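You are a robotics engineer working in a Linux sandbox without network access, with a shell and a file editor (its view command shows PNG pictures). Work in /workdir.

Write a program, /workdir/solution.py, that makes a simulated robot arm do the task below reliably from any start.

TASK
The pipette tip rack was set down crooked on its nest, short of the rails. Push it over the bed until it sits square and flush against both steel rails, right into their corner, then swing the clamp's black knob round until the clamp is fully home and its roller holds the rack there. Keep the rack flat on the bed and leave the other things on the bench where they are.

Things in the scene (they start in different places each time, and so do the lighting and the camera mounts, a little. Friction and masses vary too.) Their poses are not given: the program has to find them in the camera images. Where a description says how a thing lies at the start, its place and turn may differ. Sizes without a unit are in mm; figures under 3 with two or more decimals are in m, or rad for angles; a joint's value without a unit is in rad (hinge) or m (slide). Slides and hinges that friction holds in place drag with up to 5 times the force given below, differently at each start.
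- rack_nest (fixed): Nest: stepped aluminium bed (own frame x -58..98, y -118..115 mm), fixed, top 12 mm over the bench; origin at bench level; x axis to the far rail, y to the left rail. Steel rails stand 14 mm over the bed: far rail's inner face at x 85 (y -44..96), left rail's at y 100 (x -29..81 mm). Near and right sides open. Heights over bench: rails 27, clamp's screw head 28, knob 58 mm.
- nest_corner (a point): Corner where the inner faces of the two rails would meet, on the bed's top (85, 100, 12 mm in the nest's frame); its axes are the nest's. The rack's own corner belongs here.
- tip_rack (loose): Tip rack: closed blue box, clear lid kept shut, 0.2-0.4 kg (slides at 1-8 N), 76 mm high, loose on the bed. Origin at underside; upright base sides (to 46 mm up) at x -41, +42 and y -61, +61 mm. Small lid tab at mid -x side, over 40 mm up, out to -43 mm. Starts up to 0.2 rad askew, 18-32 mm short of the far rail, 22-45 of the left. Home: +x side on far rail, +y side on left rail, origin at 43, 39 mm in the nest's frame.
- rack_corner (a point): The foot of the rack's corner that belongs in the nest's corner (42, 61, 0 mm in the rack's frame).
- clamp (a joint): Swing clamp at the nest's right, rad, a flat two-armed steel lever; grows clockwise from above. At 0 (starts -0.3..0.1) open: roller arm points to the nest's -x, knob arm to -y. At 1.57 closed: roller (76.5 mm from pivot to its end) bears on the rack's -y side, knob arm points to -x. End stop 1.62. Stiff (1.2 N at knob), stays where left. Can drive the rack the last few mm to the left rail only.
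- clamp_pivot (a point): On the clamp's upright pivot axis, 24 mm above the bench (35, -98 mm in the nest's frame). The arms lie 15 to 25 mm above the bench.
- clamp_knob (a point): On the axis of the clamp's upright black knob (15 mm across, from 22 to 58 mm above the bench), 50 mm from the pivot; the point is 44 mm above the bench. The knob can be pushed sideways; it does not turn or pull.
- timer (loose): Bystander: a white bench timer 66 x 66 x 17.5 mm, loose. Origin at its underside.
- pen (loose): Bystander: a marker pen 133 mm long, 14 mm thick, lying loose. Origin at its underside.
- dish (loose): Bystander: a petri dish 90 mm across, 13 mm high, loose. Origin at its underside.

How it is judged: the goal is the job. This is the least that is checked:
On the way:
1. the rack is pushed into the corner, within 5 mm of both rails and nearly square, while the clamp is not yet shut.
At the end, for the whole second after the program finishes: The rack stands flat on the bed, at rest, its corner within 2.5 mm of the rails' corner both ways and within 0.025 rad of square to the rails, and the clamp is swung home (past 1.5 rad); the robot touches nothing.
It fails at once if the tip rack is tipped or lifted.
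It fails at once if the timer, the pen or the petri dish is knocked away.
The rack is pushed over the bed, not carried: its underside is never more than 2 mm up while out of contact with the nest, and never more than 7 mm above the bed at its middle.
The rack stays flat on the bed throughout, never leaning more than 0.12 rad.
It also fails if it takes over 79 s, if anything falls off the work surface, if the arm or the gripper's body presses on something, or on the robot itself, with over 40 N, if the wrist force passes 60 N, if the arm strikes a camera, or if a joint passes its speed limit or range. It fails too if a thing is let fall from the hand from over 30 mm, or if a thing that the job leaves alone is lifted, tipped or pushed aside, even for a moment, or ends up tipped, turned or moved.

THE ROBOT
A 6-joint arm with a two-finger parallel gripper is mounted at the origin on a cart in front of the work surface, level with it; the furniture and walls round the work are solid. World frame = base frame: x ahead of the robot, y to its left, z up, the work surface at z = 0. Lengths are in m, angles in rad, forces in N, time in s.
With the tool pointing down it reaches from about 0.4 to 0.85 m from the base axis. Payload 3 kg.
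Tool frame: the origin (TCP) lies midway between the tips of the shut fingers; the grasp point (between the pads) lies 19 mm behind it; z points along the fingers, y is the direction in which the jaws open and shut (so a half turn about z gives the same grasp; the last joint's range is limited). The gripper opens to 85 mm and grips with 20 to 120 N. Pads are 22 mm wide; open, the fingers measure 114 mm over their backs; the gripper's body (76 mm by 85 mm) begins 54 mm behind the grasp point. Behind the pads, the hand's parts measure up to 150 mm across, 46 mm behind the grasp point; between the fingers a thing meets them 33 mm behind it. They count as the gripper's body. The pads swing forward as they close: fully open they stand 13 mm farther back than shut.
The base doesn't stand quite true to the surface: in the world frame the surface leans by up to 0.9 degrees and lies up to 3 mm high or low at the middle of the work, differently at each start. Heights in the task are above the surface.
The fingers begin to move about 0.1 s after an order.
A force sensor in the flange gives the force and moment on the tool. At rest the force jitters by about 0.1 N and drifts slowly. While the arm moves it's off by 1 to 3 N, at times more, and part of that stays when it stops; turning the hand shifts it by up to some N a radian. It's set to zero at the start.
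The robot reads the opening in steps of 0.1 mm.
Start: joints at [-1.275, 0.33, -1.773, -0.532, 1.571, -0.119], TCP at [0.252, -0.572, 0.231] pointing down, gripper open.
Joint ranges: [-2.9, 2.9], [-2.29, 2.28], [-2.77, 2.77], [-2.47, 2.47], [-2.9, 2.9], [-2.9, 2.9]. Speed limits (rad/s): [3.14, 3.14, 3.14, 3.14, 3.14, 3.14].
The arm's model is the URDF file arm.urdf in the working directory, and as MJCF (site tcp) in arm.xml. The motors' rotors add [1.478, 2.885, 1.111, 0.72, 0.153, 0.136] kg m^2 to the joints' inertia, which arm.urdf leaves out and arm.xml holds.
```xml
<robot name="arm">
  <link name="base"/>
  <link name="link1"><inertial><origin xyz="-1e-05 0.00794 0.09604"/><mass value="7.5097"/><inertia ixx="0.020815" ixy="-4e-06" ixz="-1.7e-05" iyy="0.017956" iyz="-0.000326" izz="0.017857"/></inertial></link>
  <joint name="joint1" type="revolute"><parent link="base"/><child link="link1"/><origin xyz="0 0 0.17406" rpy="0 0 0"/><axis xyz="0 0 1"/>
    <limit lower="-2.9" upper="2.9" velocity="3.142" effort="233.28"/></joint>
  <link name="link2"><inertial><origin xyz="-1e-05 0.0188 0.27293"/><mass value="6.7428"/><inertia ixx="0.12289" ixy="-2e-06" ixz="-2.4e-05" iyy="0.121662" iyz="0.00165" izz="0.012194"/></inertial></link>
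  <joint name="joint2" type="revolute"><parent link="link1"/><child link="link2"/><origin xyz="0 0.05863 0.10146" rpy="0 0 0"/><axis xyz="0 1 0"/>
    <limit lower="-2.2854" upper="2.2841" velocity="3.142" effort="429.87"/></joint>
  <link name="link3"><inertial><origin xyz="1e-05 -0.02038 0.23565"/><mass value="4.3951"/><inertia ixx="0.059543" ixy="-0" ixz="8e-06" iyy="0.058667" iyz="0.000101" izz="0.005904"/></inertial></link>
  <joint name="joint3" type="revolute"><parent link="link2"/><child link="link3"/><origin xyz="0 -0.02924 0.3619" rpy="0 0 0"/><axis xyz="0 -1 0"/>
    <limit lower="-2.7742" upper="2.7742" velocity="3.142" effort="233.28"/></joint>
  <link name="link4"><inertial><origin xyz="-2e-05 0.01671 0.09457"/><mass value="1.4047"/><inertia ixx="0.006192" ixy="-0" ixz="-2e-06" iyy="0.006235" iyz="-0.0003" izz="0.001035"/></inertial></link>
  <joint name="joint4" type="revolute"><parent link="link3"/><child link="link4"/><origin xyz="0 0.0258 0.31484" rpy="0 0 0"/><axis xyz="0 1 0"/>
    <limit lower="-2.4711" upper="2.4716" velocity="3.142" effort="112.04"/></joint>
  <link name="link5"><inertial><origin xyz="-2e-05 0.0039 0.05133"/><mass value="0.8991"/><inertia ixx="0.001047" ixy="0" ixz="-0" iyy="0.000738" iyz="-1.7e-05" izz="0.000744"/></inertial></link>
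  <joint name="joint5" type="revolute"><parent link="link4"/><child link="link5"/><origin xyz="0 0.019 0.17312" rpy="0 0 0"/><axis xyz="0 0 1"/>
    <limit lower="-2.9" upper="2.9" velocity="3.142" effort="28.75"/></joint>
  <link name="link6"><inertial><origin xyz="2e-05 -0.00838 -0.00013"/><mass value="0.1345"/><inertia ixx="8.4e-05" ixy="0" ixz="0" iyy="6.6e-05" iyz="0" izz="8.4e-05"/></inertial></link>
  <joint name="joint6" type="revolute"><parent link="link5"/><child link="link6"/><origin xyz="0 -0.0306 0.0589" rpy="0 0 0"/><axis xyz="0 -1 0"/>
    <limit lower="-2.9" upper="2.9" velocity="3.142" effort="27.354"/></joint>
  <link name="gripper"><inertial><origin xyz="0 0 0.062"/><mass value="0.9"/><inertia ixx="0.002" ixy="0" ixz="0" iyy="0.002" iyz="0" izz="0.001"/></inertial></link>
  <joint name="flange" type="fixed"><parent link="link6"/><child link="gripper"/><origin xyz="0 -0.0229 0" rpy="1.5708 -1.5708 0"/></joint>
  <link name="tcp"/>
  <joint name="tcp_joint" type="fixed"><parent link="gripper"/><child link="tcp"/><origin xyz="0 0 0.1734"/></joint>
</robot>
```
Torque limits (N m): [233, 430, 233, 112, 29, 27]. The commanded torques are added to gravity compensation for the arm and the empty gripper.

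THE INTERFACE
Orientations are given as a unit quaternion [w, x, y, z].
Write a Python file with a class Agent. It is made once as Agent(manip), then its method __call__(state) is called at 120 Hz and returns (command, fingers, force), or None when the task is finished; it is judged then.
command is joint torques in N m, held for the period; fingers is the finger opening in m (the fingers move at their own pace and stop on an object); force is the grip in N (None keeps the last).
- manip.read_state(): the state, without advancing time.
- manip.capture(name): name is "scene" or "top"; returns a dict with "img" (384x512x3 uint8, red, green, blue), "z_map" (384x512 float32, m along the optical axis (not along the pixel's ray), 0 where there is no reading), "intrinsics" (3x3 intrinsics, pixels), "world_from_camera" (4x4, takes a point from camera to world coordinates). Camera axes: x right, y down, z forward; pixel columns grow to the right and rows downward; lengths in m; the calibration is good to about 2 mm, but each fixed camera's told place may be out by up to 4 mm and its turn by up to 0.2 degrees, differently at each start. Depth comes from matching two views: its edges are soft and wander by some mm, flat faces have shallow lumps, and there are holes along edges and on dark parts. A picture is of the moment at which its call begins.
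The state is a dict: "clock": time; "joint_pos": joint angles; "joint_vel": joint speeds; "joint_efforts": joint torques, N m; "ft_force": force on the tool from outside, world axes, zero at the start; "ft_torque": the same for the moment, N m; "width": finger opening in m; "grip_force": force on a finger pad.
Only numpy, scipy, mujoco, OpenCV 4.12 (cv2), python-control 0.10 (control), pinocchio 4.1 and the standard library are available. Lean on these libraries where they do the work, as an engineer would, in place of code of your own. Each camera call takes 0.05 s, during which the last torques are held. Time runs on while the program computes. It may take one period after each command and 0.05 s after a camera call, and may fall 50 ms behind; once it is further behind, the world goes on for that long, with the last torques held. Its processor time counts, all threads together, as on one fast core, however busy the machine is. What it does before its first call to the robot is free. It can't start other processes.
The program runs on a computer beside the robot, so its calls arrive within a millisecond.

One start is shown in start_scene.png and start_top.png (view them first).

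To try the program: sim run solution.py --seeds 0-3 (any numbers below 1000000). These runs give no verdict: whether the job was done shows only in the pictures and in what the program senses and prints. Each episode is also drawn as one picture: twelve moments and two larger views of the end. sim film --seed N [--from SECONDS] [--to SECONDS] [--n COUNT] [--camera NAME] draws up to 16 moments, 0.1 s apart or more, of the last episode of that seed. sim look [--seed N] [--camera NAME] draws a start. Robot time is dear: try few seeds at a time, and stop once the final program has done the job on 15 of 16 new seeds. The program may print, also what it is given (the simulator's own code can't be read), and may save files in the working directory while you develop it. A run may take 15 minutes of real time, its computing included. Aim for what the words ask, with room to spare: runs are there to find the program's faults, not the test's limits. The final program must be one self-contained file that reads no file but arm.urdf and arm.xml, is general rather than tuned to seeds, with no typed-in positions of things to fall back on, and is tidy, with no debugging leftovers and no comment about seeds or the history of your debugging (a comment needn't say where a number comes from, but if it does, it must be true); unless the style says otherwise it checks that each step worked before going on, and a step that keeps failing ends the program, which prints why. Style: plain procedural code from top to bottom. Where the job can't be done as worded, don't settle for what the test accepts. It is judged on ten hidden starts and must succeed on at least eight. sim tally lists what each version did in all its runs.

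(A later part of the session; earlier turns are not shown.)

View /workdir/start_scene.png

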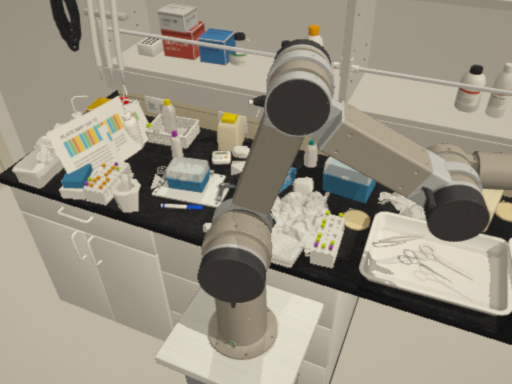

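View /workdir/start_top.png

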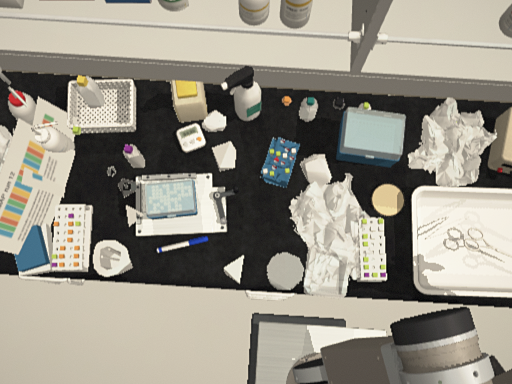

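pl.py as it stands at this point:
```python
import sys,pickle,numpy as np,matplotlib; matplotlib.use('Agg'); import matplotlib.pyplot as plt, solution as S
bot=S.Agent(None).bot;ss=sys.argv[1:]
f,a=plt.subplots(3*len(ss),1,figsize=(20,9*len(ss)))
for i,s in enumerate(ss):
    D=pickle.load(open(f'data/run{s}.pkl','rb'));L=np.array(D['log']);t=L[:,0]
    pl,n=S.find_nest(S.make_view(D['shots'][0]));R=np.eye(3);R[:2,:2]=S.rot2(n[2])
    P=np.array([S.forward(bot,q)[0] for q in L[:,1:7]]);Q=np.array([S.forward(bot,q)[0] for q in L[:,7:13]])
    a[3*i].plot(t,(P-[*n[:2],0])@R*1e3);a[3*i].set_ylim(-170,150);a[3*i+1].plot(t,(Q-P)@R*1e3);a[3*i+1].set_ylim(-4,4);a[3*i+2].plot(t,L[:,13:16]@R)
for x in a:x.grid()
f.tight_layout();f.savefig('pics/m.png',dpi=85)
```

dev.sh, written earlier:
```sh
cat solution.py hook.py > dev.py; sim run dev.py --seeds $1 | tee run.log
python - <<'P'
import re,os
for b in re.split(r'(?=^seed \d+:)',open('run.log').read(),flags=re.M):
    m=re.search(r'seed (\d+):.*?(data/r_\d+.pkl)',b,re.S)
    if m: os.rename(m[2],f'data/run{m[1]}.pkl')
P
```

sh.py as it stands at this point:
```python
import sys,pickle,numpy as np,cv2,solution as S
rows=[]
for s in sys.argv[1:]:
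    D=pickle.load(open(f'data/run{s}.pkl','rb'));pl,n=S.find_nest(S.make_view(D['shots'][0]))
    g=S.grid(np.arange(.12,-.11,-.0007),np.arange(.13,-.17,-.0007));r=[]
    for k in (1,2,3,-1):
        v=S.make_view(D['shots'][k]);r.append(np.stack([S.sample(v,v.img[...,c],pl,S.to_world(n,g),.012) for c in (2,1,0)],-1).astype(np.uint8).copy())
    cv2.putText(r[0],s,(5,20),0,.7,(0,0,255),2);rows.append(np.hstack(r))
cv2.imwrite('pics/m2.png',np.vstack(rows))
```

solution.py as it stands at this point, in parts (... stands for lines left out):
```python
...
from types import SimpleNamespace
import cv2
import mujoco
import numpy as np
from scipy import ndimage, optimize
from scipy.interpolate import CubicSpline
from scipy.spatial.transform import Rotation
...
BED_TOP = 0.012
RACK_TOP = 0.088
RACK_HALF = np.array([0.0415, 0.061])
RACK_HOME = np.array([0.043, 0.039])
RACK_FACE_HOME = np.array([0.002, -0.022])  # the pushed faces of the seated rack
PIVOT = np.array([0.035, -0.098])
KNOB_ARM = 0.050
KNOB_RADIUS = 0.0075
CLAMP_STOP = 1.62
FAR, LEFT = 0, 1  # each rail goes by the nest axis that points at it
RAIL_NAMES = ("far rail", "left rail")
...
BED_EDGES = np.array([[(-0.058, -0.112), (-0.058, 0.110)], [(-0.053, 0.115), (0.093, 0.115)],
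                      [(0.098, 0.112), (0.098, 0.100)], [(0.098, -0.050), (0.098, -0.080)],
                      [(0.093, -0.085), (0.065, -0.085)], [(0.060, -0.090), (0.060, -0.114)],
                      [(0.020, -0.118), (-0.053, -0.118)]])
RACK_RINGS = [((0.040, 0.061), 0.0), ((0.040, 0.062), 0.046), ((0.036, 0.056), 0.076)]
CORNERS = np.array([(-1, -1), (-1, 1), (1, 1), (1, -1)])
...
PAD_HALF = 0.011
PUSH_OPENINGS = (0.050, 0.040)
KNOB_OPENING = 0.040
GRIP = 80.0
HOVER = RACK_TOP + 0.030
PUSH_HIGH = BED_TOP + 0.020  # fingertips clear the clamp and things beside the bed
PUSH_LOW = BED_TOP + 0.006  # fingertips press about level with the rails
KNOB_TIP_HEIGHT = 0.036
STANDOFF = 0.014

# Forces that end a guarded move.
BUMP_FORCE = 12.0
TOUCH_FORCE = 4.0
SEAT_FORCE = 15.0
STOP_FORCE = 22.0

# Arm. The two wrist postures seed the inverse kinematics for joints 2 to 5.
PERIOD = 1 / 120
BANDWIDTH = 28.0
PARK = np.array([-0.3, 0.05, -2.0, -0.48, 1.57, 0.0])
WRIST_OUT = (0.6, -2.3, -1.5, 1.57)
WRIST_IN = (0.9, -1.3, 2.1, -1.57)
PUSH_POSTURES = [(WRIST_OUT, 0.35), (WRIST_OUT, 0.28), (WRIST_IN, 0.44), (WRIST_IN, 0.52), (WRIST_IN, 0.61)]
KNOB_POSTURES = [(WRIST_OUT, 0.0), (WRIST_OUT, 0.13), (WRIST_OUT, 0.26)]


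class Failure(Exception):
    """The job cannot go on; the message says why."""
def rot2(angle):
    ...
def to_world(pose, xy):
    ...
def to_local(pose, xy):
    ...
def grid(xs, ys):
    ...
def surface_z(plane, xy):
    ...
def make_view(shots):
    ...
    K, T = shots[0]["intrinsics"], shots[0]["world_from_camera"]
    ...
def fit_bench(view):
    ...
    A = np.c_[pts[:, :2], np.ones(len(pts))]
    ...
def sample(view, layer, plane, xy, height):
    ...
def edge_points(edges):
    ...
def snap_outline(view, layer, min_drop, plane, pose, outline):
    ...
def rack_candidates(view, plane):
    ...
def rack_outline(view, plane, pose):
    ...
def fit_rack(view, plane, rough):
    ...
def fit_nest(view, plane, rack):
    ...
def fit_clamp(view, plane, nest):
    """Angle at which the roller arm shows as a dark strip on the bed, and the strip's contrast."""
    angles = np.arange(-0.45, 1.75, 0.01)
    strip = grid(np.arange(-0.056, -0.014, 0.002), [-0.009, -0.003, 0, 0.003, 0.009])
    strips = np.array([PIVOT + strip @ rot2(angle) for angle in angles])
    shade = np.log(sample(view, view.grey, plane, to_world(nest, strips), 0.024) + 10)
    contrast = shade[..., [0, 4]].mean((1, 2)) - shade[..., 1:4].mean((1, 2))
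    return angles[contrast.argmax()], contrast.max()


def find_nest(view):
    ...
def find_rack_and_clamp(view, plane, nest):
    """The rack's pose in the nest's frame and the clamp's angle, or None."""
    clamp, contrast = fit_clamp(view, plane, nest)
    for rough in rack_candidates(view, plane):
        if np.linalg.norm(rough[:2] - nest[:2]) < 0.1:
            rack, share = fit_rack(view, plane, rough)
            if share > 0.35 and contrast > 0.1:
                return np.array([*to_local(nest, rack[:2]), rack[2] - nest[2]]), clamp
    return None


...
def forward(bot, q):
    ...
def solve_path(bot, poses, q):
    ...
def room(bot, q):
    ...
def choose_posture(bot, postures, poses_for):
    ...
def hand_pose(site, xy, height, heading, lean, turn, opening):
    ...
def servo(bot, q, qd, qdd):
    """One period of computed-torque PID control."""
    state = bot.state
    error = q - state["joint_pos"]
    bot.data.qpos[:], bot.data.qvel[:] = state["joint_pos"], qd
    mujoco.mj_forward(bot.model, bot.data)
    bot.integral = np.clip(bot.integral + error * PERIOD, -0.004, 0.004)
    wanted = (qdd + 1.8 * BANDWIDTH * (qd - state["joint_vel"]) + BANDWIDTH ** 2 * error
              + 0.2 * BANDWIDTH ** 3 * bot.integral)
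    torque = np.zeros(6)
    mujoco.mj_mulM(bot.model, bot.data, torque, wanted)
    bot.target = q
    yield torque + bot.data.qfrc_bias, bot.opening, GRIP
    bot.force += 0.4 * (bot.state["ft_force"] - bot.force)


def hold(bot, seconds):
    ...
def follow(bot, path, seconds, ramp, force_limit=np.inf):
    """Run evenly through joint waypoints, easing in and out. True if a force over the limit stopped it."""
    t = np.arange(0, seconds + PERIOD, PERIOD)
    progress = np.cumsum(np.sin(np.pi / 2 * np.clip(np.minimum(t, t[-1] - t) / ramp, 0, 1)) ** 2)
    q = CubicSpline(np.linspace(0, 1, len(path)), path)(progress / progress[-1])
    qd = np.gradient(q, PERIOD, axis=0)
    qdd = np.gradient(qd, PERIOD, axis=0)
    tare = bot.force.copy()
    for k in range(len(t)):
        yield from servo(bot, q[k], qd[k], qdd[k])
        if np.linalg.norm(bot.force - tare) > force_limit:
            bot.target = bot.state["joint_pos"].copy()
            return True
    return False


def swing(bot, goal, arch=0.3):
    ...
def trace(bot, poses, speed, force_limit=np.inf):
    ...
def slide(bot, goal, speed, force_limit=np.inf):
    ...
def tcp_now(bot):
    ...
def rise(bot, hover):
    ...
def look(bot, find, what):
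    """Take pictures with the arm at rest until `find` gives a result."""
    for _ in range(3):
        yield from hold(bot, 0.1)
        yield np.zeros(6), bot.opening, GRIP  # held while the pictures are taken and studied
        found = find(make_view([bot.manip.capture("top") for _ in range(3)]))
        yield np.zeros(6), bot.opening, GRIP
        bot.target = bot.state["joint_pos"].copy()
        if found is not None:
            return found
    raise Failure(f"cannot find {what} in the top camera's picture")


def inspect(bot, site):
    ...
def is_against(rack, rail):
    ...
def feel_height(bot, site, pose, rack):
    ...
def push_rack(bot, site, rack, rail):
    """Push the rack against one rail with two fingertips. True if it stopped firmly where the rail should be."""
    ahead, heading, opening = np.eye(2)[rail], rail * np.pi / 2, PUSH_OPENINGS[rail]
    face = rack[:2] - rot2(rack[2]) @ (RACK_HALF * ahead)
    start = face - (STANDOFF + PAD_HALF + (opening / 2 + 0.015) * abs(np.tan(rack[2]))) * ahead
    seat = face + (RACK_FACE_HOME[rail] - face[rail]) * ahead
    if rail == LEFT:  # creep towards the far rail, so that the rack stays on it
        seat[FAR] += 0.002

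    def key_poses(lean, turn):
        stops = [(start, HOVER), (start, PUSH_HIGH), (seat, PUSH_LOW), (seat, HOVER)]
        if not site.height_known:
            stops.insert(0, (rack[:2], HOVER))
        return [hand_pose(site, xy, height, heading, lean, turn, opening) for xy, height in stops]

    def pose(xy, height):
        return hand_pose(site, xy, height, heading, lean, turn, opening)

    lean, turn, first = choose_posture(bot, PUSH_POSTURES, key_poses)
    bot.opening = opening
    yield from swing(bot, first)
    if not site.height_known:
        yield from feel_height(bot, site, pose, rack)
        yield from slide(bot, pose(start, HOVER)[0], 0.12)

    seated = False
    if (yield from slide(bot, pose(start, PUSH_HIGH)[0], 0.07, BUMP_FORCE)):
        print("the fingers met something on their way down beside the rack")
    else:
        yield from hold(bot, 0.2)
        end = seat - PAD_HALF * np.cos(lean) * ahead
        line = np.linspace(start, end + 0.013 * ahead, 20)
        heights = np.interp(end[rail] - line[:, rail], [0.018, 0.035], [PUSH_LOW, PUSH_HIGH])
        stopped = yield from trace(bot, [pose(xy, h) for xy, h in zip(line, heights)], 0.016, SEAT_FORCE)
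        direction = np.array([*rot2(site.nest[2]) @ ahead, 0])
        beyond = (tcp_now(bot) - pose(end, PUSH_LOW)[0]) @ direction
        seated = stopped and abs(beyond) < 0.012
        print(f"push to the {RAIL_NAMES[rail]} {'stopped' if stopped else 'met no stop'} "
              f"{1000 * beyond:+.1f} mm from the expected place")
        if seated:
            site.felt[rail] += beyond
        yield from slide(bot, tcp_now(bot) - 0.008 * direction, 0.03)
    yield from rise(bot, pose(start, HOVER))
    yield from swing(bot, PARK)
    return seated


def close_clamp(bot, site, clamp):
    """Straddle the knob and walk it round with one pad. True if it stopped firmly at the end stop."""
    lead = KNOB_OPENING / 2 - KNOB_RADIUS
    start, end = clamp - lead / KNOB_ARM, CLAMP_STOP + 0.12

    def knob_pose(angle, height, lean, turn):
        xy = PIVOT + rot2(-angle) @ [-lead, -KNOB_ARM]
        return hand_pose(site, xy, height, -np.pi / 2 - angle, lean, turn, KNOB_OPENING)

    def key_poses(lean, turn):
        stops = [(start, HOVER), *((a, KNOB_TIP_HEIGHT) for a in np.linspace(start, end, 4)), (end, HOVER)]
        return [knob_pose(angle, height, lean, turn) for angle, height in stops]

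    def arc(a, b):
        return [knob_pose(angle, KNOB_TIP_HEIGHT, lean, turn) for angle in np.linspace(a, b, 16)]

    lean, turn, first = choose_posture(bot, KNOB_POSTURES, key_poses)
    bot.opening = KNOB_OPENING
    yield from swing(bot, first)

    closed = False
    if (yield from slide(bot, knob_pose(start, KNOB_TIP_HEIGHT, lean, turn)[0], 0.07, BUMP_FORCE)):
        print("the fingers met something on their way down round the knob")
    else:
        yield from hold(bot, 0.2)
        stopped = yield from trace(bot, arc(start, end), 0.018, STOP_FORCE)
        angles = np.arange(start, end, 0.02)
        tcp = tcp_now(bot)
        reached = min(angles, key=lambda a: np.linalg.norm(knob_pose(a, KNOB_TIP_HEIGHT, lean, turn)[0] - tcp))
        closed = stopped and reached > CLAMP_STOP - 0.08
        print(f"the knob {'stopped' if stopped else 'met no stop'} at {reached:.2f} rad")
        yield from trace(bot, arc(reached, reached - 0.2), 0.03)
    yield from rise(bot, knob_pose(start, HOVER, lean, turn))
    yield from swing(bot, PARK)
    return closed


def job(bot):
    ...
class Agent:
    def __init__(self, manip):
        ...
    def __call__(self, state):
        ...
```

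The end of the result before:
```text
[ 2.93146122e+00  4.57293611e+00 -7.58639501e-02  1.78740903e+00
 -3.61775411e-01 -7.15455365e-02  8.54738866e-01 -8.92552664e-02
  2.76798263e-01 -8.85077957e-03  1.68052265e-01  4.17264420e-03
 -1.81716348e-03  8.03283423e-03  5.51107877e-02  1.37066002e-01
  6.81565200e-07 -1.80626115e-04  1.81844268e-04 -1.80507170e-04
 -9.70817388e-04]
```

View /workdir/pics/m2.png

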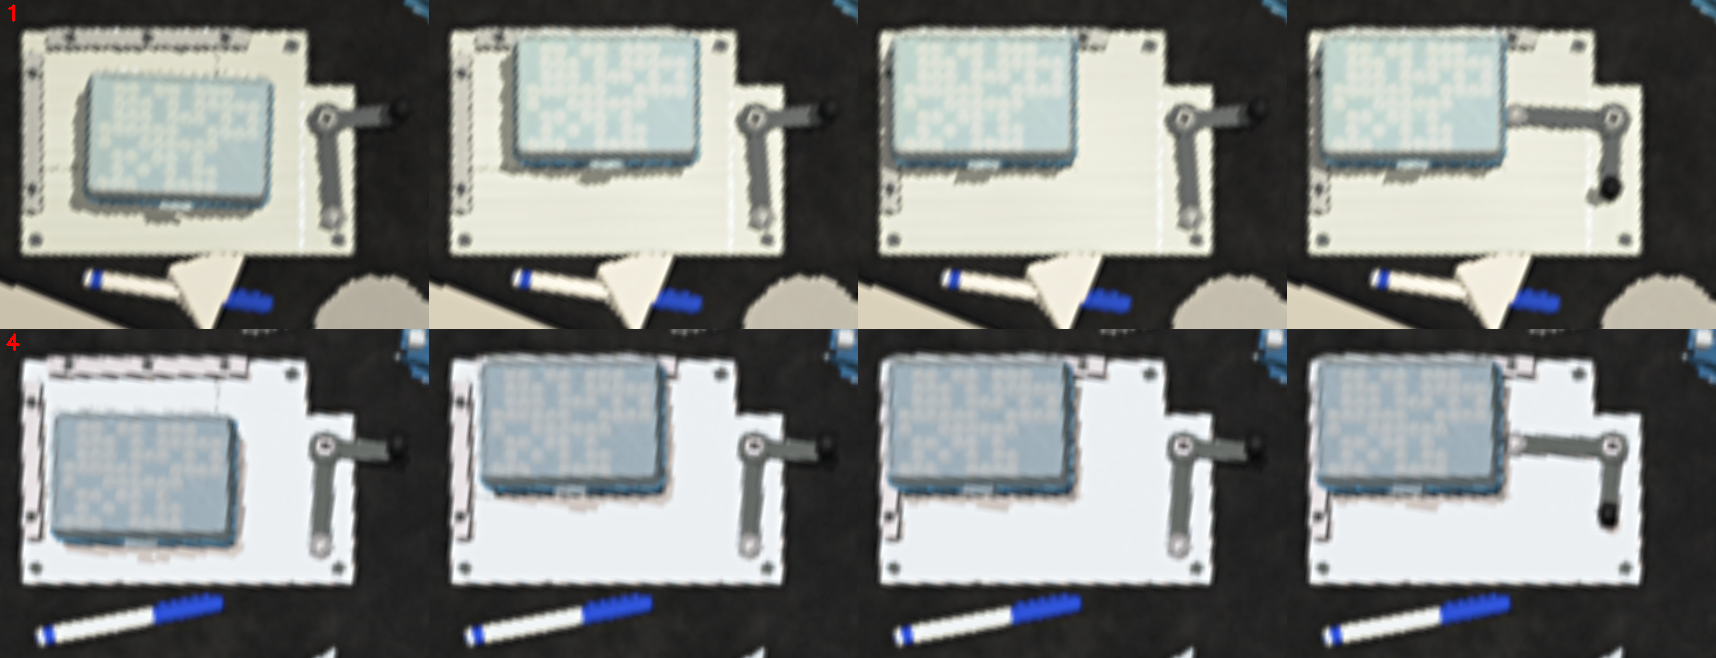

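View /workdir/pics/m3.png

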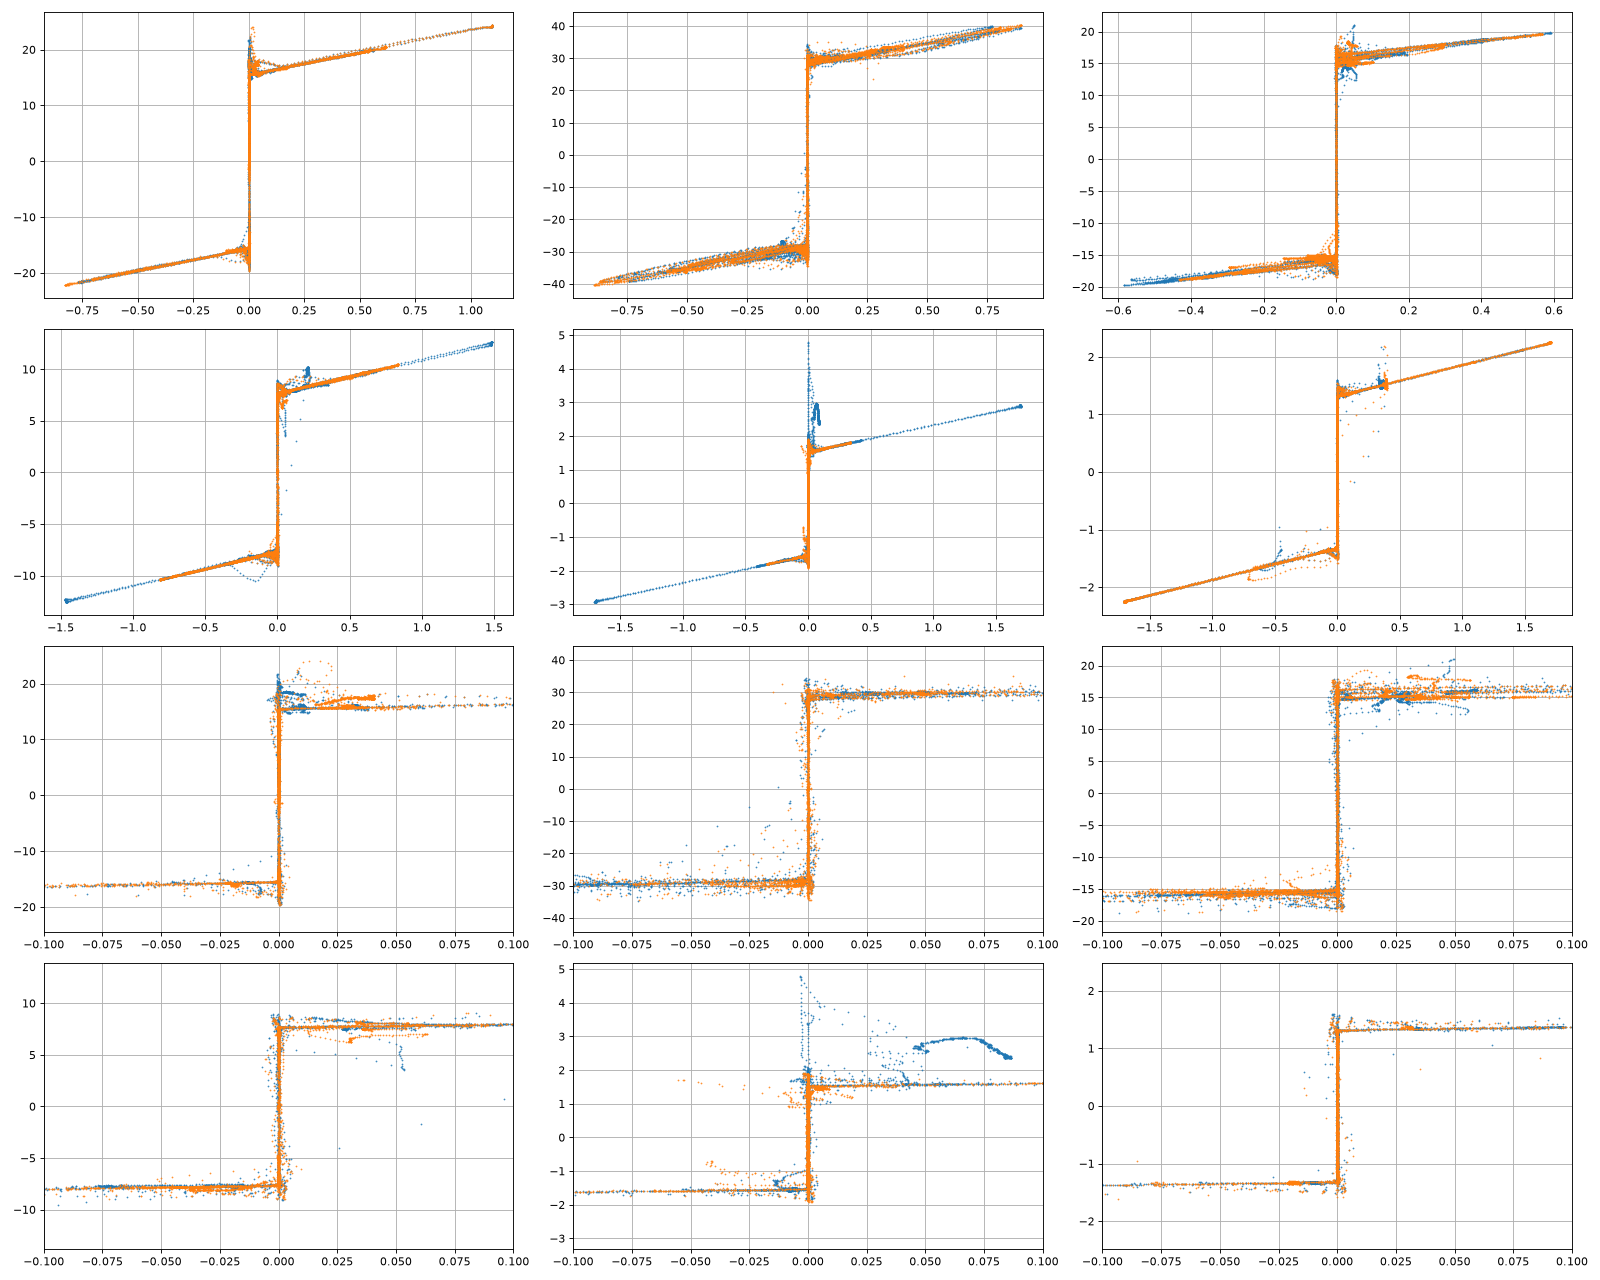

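```bash
cd /workdir; python - <<'E'
s=open('solution.py').read()
def rep(a,b):
    global s
    assert s.count(a)==1,a
    s=s.replace(a,b)
rep('''BANDWIDTH = 28.0
''','''BANDWIDTH = 28.0
DRY_FRICTION = np.array([15.4, 28.3, 15.4, 7.5, 1.52, 1.31])  # measured on the moving arm
VISCOUS_FRICTION = np.array([8.0, 13.0, 7.5, 3.4, 0.81, 0.55])
''')
rep('''"""One period of computed-torque PID control."""''','''"""One period of computed-torque PID control with the joints' friction fed forward."""''')
rep('''    bot.target = q
    yield torque + bot.data.qfrc_bias, bot''','''    friction = DRY_FRICTION * np.tanh((qd + 4 * error) / 0.004) + VISCOUS_FRICTION * qd
    bot.target = q
    yield torque + bot.data.qfrc_bias + friction, bot''')
rep('''        bot.target = bot.state["joint_pos"].copy()
        if found''','''        bot.target, bot.integral = bot.state["joint_pos"].copy(), np.zeros(6)
        if found''')
rep('''    contrast = shade[..., [0, 4]].mean((1, 2)) - shade[..., 1:4].mean((1, 2))
    return angles''','''    contrast = (shade[..., [0, 4]].min(2) - shade[..., 1:4].mean(2)).mean(1)
    # The knob arm of a closed clamp looks like an open roller arm, but it never points past 0.2 rad.
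    swung = angles > 0.2
    if contrast[swung].max() > MIN_STRIP_CONTRAST:
        contrast[~swung] = 0
    return angles''')
rep('''CORNERS =''','''MIN_STRIP_CONTRAST = 0.12  # log of the brightness ratio between the bed and a clamp arm
CORNERS =''')
rep('contrast > 0.1:','contrast > MIN_STRIP_CONTRAST:')
rep('''        seat[FAR] += 0.002

''','''        seat[FAR] += 0.002
    end = seat - PAD_HALF * ahead
    line = np.linspace(start, end + 0.013 * ahead, 20)
    heights = np.interp(end[rail] - line[:, rail], [0.018, 0.035], [PUSH_LOW, PUSH_HIGH])

''')
rep('''stops = [(start, HOVER), (start, PUSH_HIGH), (seat, PUSH_LOW), (seat, HOVER)]''','''stops = [(start, HOVER), (start, heights[0]), (line[-1], PUSH_LOW), (end, HOVER)]''')
rep('pose(start, PUSH_HIGH)[0], 0.07','pose(start, heights[0])[0], 0.07')
rep('''        end = seat - PAD_HALF * np.cos(lean) * ahead
        line = np.linspace(start, end + 0.013 * ahead, 20)
        heights = np.interp(end[rail] - line[:, rail], [0.018, 0.035], [PUSH_LOW, PUSH_HIGH])
''','')
rep('''beyond = (tcp_now(bot) - pose(end, PUSH_LOW)[0]) @ direction''','''beyond = (tcp_now(bot) - pose(seat, PUSH_LOW)[0]) @ direction + PAD_HALF * np.cos(lean)''')
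rep('''        stopped = yield from trace(bot, arc(start, end), 0.018, STOP_FORCE)
''','''        # Turning the hand shifts the force reading, so the last stretch starts from a fresh zero.
        stopped = yield from trace(bot, arc(start, nearly), 0.025, JAM_FORCE)
        if not stopped:
            yield from hold(bot, 0.1)
            stopped = yield from trace(bot, arc(nearly, end), 0.010, STOP_FORCE)
''')
rep('''    start, end = clamp - lead / KNOB_ARM, CLAMP_STOP + 0.12
''','''    start, end = clamp - lead / KNOB_ARM, CLAMP_STOP + 0.12
    nearly = max(start + 0.05, CLAMP_STOP - 0.25)
''')
rep('STOP_FORCE = 22.0','STOP_FORCE = 17.0\nJAM_FORCE = 28.0')
open('solution.py','w').write(s)
E
cat > t3.py <<'E'
import solution as S,pickle,glob,numpy as np
src=open('solution.py').read().replace("    swung = angles > 0.2\n","    swung = angles > 0.2\n    print('  open %.2f swung %.2f'%(contrast[~swung].max(),contrast[swung].max()),end=' ')\n")
G={};exec(src,G)
for f in [f'data/s{i}.pkl' for i in range(24)]+sorted(glob.glob('data/run*.pkl')):
    D=pickle.load(open(f,'rb'));sh=[D['top']] if 'top' in D else D['shots'][1:]
    pl,n=S.find_nest(S.make_view(sh[0]));print(f,end='')
    for x in sh: print('q=%.2f'%G['fit_clamp'](S.make_view(x),pl,n)[0],end=';')
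    print()
E
python t3.py; bash dev.sh 1,4,12,23; python pl.py 1 4
```

View /workdir/pics/m.png

```text
data/s0.pkl  open 0.83 swung 0.00 q=-0.13;
data/s1.pkl  open 0.66 swung -0.00 q=-0.04;
data/s2.pkl  open 0.16 swung 0.01 q=-0.23;
data/s3.pkl  open 0.82 swung 0.00 q=-0.02;
data/s4.pkl  open 0.78 swung -0.00 q=0.06;
data/s5.pkl  open 0.32 swung -0.00 q=-0.23;
data/s6.pkl  open 0.46 swung -0.00 q=-0.22;
data/s7.pkl  open 0.81 swung 0.00 q=0.01;
data/s8.pkl  open 0.37 swung -0.01 q=-0.21;
data/s9.pkl  open 0.36 swung -0.01 q=-0.21;
data/s10.pkl  open 0.73 swung -0.02 q=0.04;
data/s11.pkl  open 0.39 swung -0.05 q=0.06;
data/s12.pkl  open 0.80 swung 0.12 q=-0.02;
data/s13.pkl  open 0.79 swung -0.02 q=-0.12;
data/s14.pkl  open 0.91 swung -0.00 q=-0.09;
data/s15.pkl  open 0.59 swung -0.01 q=-0.06;
data/s16.pkl  open 0.83 swung -0.00 q=0.01;
data/s17.pkl  open 0.81 swung -0.01 q=-0.02;
data/s18.pkl  open 0.82 swung -0.04 q=-0.10;
data/s19.pkl  open 0.83 swung 0.01 q=-0.16;
data/s20.pkl  open 0.35 swung -0.00 q=-0.09;
data/s21.pkl  open 0.64 swung -0.02 q=-0.07;
data/s22.pkl  open 0.70 swung 0.00 q=-0.13;
data/s23.pkl  open 0.87 swung 0.01 q=-0.02;
data/run1.pkl  open 0.66 swung -0.01 q=-0.04;  open 0.65 swung 0.09 q=-0.04;  open 0.65 swung -0.00 q=-0.04;  open 0.93 swung 0.62 q=1.59;  open 0.93 swung 0.63 q=1.59;
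data/run4.pkl  open 0.78 swung -0.00 q=0.06;  open 0.78 swung 0.00 q=0.06;  open 0.78 swung -0.00 q=0.06;  open 1.19 swung 0.71 q=1.60;  open 1.19 swung 0.71 q=1.60;
seed 1: ran (44.03 s, 0.25 s of it while the program computed)
  peaks (forces smoothed over 0.04 s; joint_speed as a share of its limit): {'wrist_N': 16.55, 'joint_speed': 0.54}
  printed:
    0.6 s: rack 26.1 mm from the far rail, 35.1 mm from the left rail, -0.043 rad askew; clamp at -0.04 rad
    posture 0.61 0.0 [ 0.57  0.68 -1.28  2.15 -1.45  0.17]
    push to the far rail stopped +2.5 mm from the expected place
    18.8 s: rack -1.2 mm from the far rail, 34.3 mm from the left rail, -0.000 rad askew; clamp at -0.04 rad
    posture 0.35 0.0 [ 0.15  0.22 -2.44 -1.01  1.91  1.35]
    push to the left rail stopped -2.9 mm from the expected place
    29.5 s: rack -1.2 mm from the far rail, -0.7 mm from the left rail, -0.003 rad askew; clamp at -0.04 rad
    posture 0.26 0.0 [ 0.28  0.33 -2.53 -1.39  1.33 -1.95]
    the knob stopped at 1.59 rad
    42.5 s: rack -1.2 mm from the far rail, -0.7 mm from the left rail, -0.004 rad askew; clamp at 1.59 rad
    done: the rack is in the corner and the clamp is home
    data/r_1799215597408760.pkl
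seed 4: ran (43.08 s, 0.35 s of it while the program computed)
  peaks (forces smoothed over 0.04 s; joint_speed as a share of its limit): {'wrist_N': 18.97, 'joint_speed': 0.54}
  printed:
    0.7 s: rack 34.0 mm from the far rail, 13.4 mm from the left rail, -0.017 rad askew; clamp at 0.06 rad
    posture 0.35 0.0 [ 0.64  0.59 -2.39 -1.71  1.39 -2.6 ]
    push to the far rail stopped +5.7 mm from the expected place
    18.9 s: rack -1.3 mm from the far rail, 13.3 mm from the left rail, 0.003 rad askew; clamp at 0.06 rad
    posture 0.35 0.0 [ 0.23  0.39 -2.34 -1.22  1.92  1.74]
    push to the left rail stopped +1.9 mm from the expected place
    29.1 s: rack -1.2 mm from the far rail, -1.4 mm from the left rail, 0.005 rad askew; clamp at 0.06 rad
    posture 0.0 0.0 [ 0.22  0.28 -2.37 -1.08  1.57 -1.62]
    the knob stopped at 1.61 rad
    41.6 s: rack -1.2 mm from the far rail, -1.4 mm from the left rail, 0.004 rad askew; clamp at 1.60 rad
    done: the rack is in the corner and the clamp is home
    data/r_1799215598854074.pkl
seed 12: ran (49.83 s, 0.26 s of it while the program computed)
  peaks (forces smoothed over 0.04 s; joint_speed as a share of its limit): {'wrist_N': 16.51, 'joint_speed': 0.54}
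  printed:
    0.6 s: rack 19.4 mm from the far rail, 34.7 mm from the left rail, 0.129 rad askew; clamp at -0.02 rad
    posture 0.35 3.14 [ 0.54  0.68 -2.16 -1.61  1.48  0.26]
    push to the far rail stopped +0.8 mm from the expected place
    16.5 s: rack -1.0 mm from the far rail, 38.8 mm from the left rail, 0.020 rad askew; clamp at -0.02 rad
    posture 0.35 0.0 [ 0.22  0.52 -1.99 -0.92  1.92  1.53]
    push to the left rail stopped +0.9 mm from the expected place
    28.0 s: rack -1.6 mm from the far rail, -1.5 mm from the left rail, 0.045 rad askew; clamp at 1.44 rad
    posture 0.0 0.0 [ 0.33  0.4  -2.17 -1.    1.57 -0.31]
    the knob met no stop at 1.73 rad
    38.3 s: rack -1.4 mm from the far rail, -1.5 mm from the left rail, 0.045 rad askew; clamp at 1.44 rad
    posture 0.0 0.0 [ 0.33  0.4  -2.17 -1.    1.57 -0.31]
    the knob met no stop at 1.73 rad
    48.5 s: rack -1.1 mm from the far rail, -1.5 mm from the left rail, 0.035 rad askew; clamp at 1.45 rad
    giving up: the clamp will not go home
    data/r_1799215603180284.pkl
seed 23: ran (42.55 s, 0.26 s of it while the program computed)
  peaks (forces smoothed over 0.04 s; joint_speed as a share of its limit): {'wrist_N': 18.22, 'joint_speed': 0.54}
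  printed:
    0.7 s: rack 20.6 mm from the far rail, 23.5 mm from the left rail, -0.120 rad askew; clamp at -0.02 rad
    posture 0.28 0.0 [ 0.73  0.53 -2.41 -1.59  1.4  -2.52]
    push to the far rail stopped -0.8 mm from the expected place
    17.3 s: rack -1.3 mm from the far rail, 20.8 mm from the left rail, -0.005 rad askew; clamp at -0.03 rad
    posture 0.35 0.0 [ 0.33  0.36 -2.49 -1.36  1.91  1.84]
    push to the left rail stopped +3.9 mm from the expected place
    28.3 s: rack -1.3 mm from the far rail, -2.4 mm from the left rail, 0.004 rad askew; clamp at -0.03 rad
    posture 0.13 0.0 [ 0.4   0.22 -2.47 -1.12  1.44 -1.53]
    the knob stopped at 1.60 rad
    41.0 s: rack -1.3 mm from the far rail, -2.4 mm from the left rail, 0.005 rad askew; clamp at 1.62 rad
    done: the rack is in the corner and the clamp is home
    data/r_1799215600374498.pkl
seed 1 drawn, picture: /workdir/pics/film_30_1.png
seed 4 drawn, picture: /workdir/pics/film_30_4.png
seed 12 drawn, picture: /workdir/pics/film_30_12.png
seed 23 drawn, picture: /workdir/pics/film_30_23.png
4 run
```

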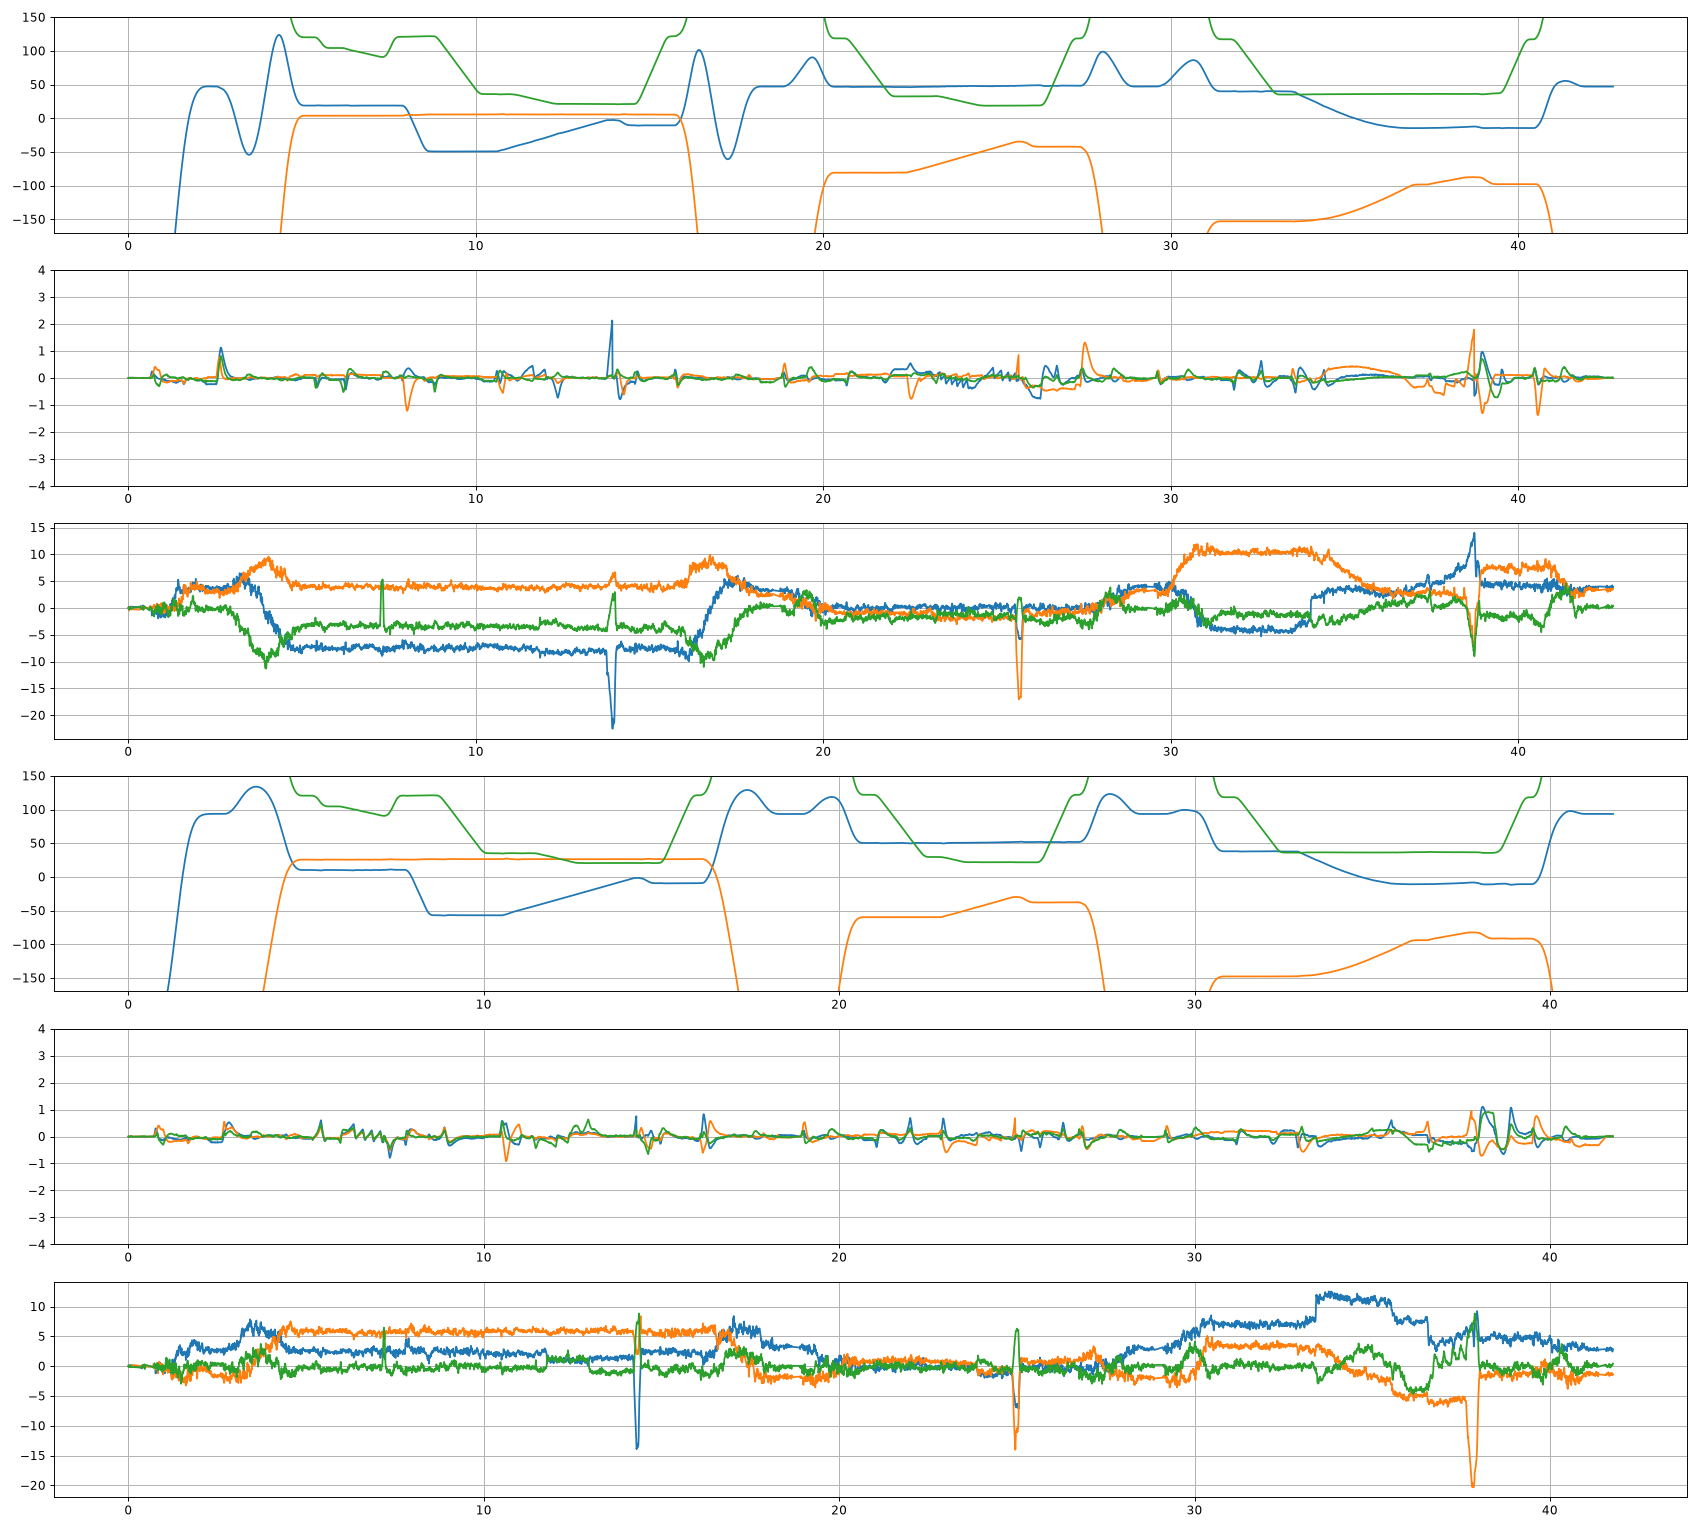

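```bash
cd /workdir; python sh.py 12 23
```

View /workdir/pics/m2.png

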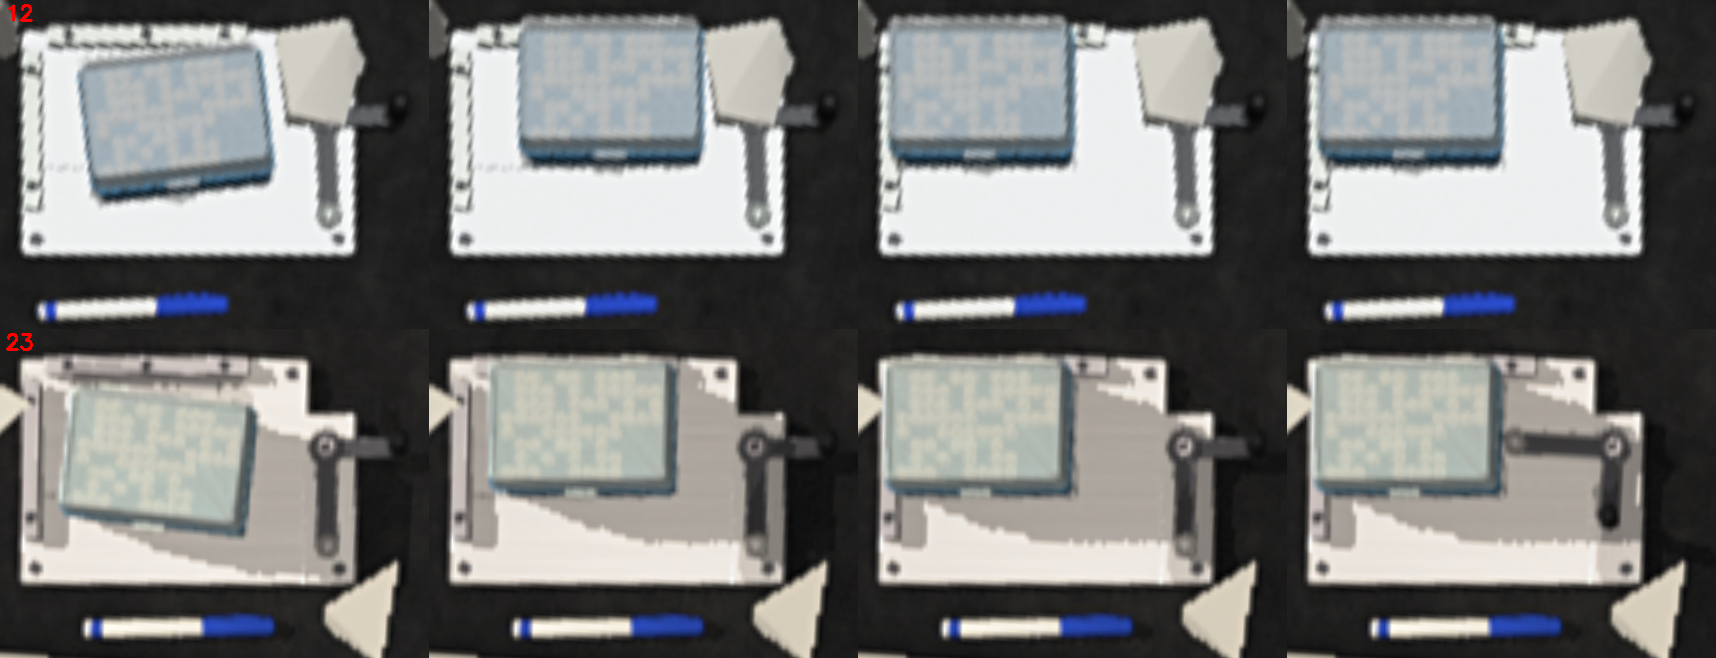

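```bash
cd /workdir; cat > t4.py <<'E'
import solution as S,pickle,numpy as np,matplotlib; matplotlib.use('Agg'); import matplotlib.pyplot as plt
f,a=plt.subplots(4,4,figsize=(20,14))
for i,s in enumerate((1,4,12,23)):
    D=pickle.load(open(f'data/run{s}.pkl','rb'));pl,n=S.find_nest(S.make_view(D['shots'][0]));v=S.make_view(D['shots'][3])
    img=v.img+10;b=np.log((img[...,1]+img[...,2])/2/img[...,0]);pose=np.array([*S.to_world(n,S.RACK_HOME),n[2]])
    for j,e in enumerate(sorted(S.rack_outline(v,pl,pose),key=lambda e:round(np.arctan2(*(e[0]+e[1])[::-1])/1.57)%4)):
        p,nn=S.edge_points([e]);st=np.linspace(-.012,.012,49)
        a[i,j].imshow(S.sample(v,b,pl,S.to_world(pose,p[:,None]+st[:,None]*nn[:,None]),.012).T,extent=[0,1,12,-12],aspect='auto',cmap='turbo',vmin=-.1,vmax=.35);a[i,j].axhline(0,c='k');a[i,j].set_title(f'{s} {nn[0].round(1)} eye {S.to_local(pose,v.T[:2,3]).round(2)}')
f.tight_layout();f.savefig('pics/m.png',dpi=80)
E
python t4.py
```

View /workdir/pics/m.png

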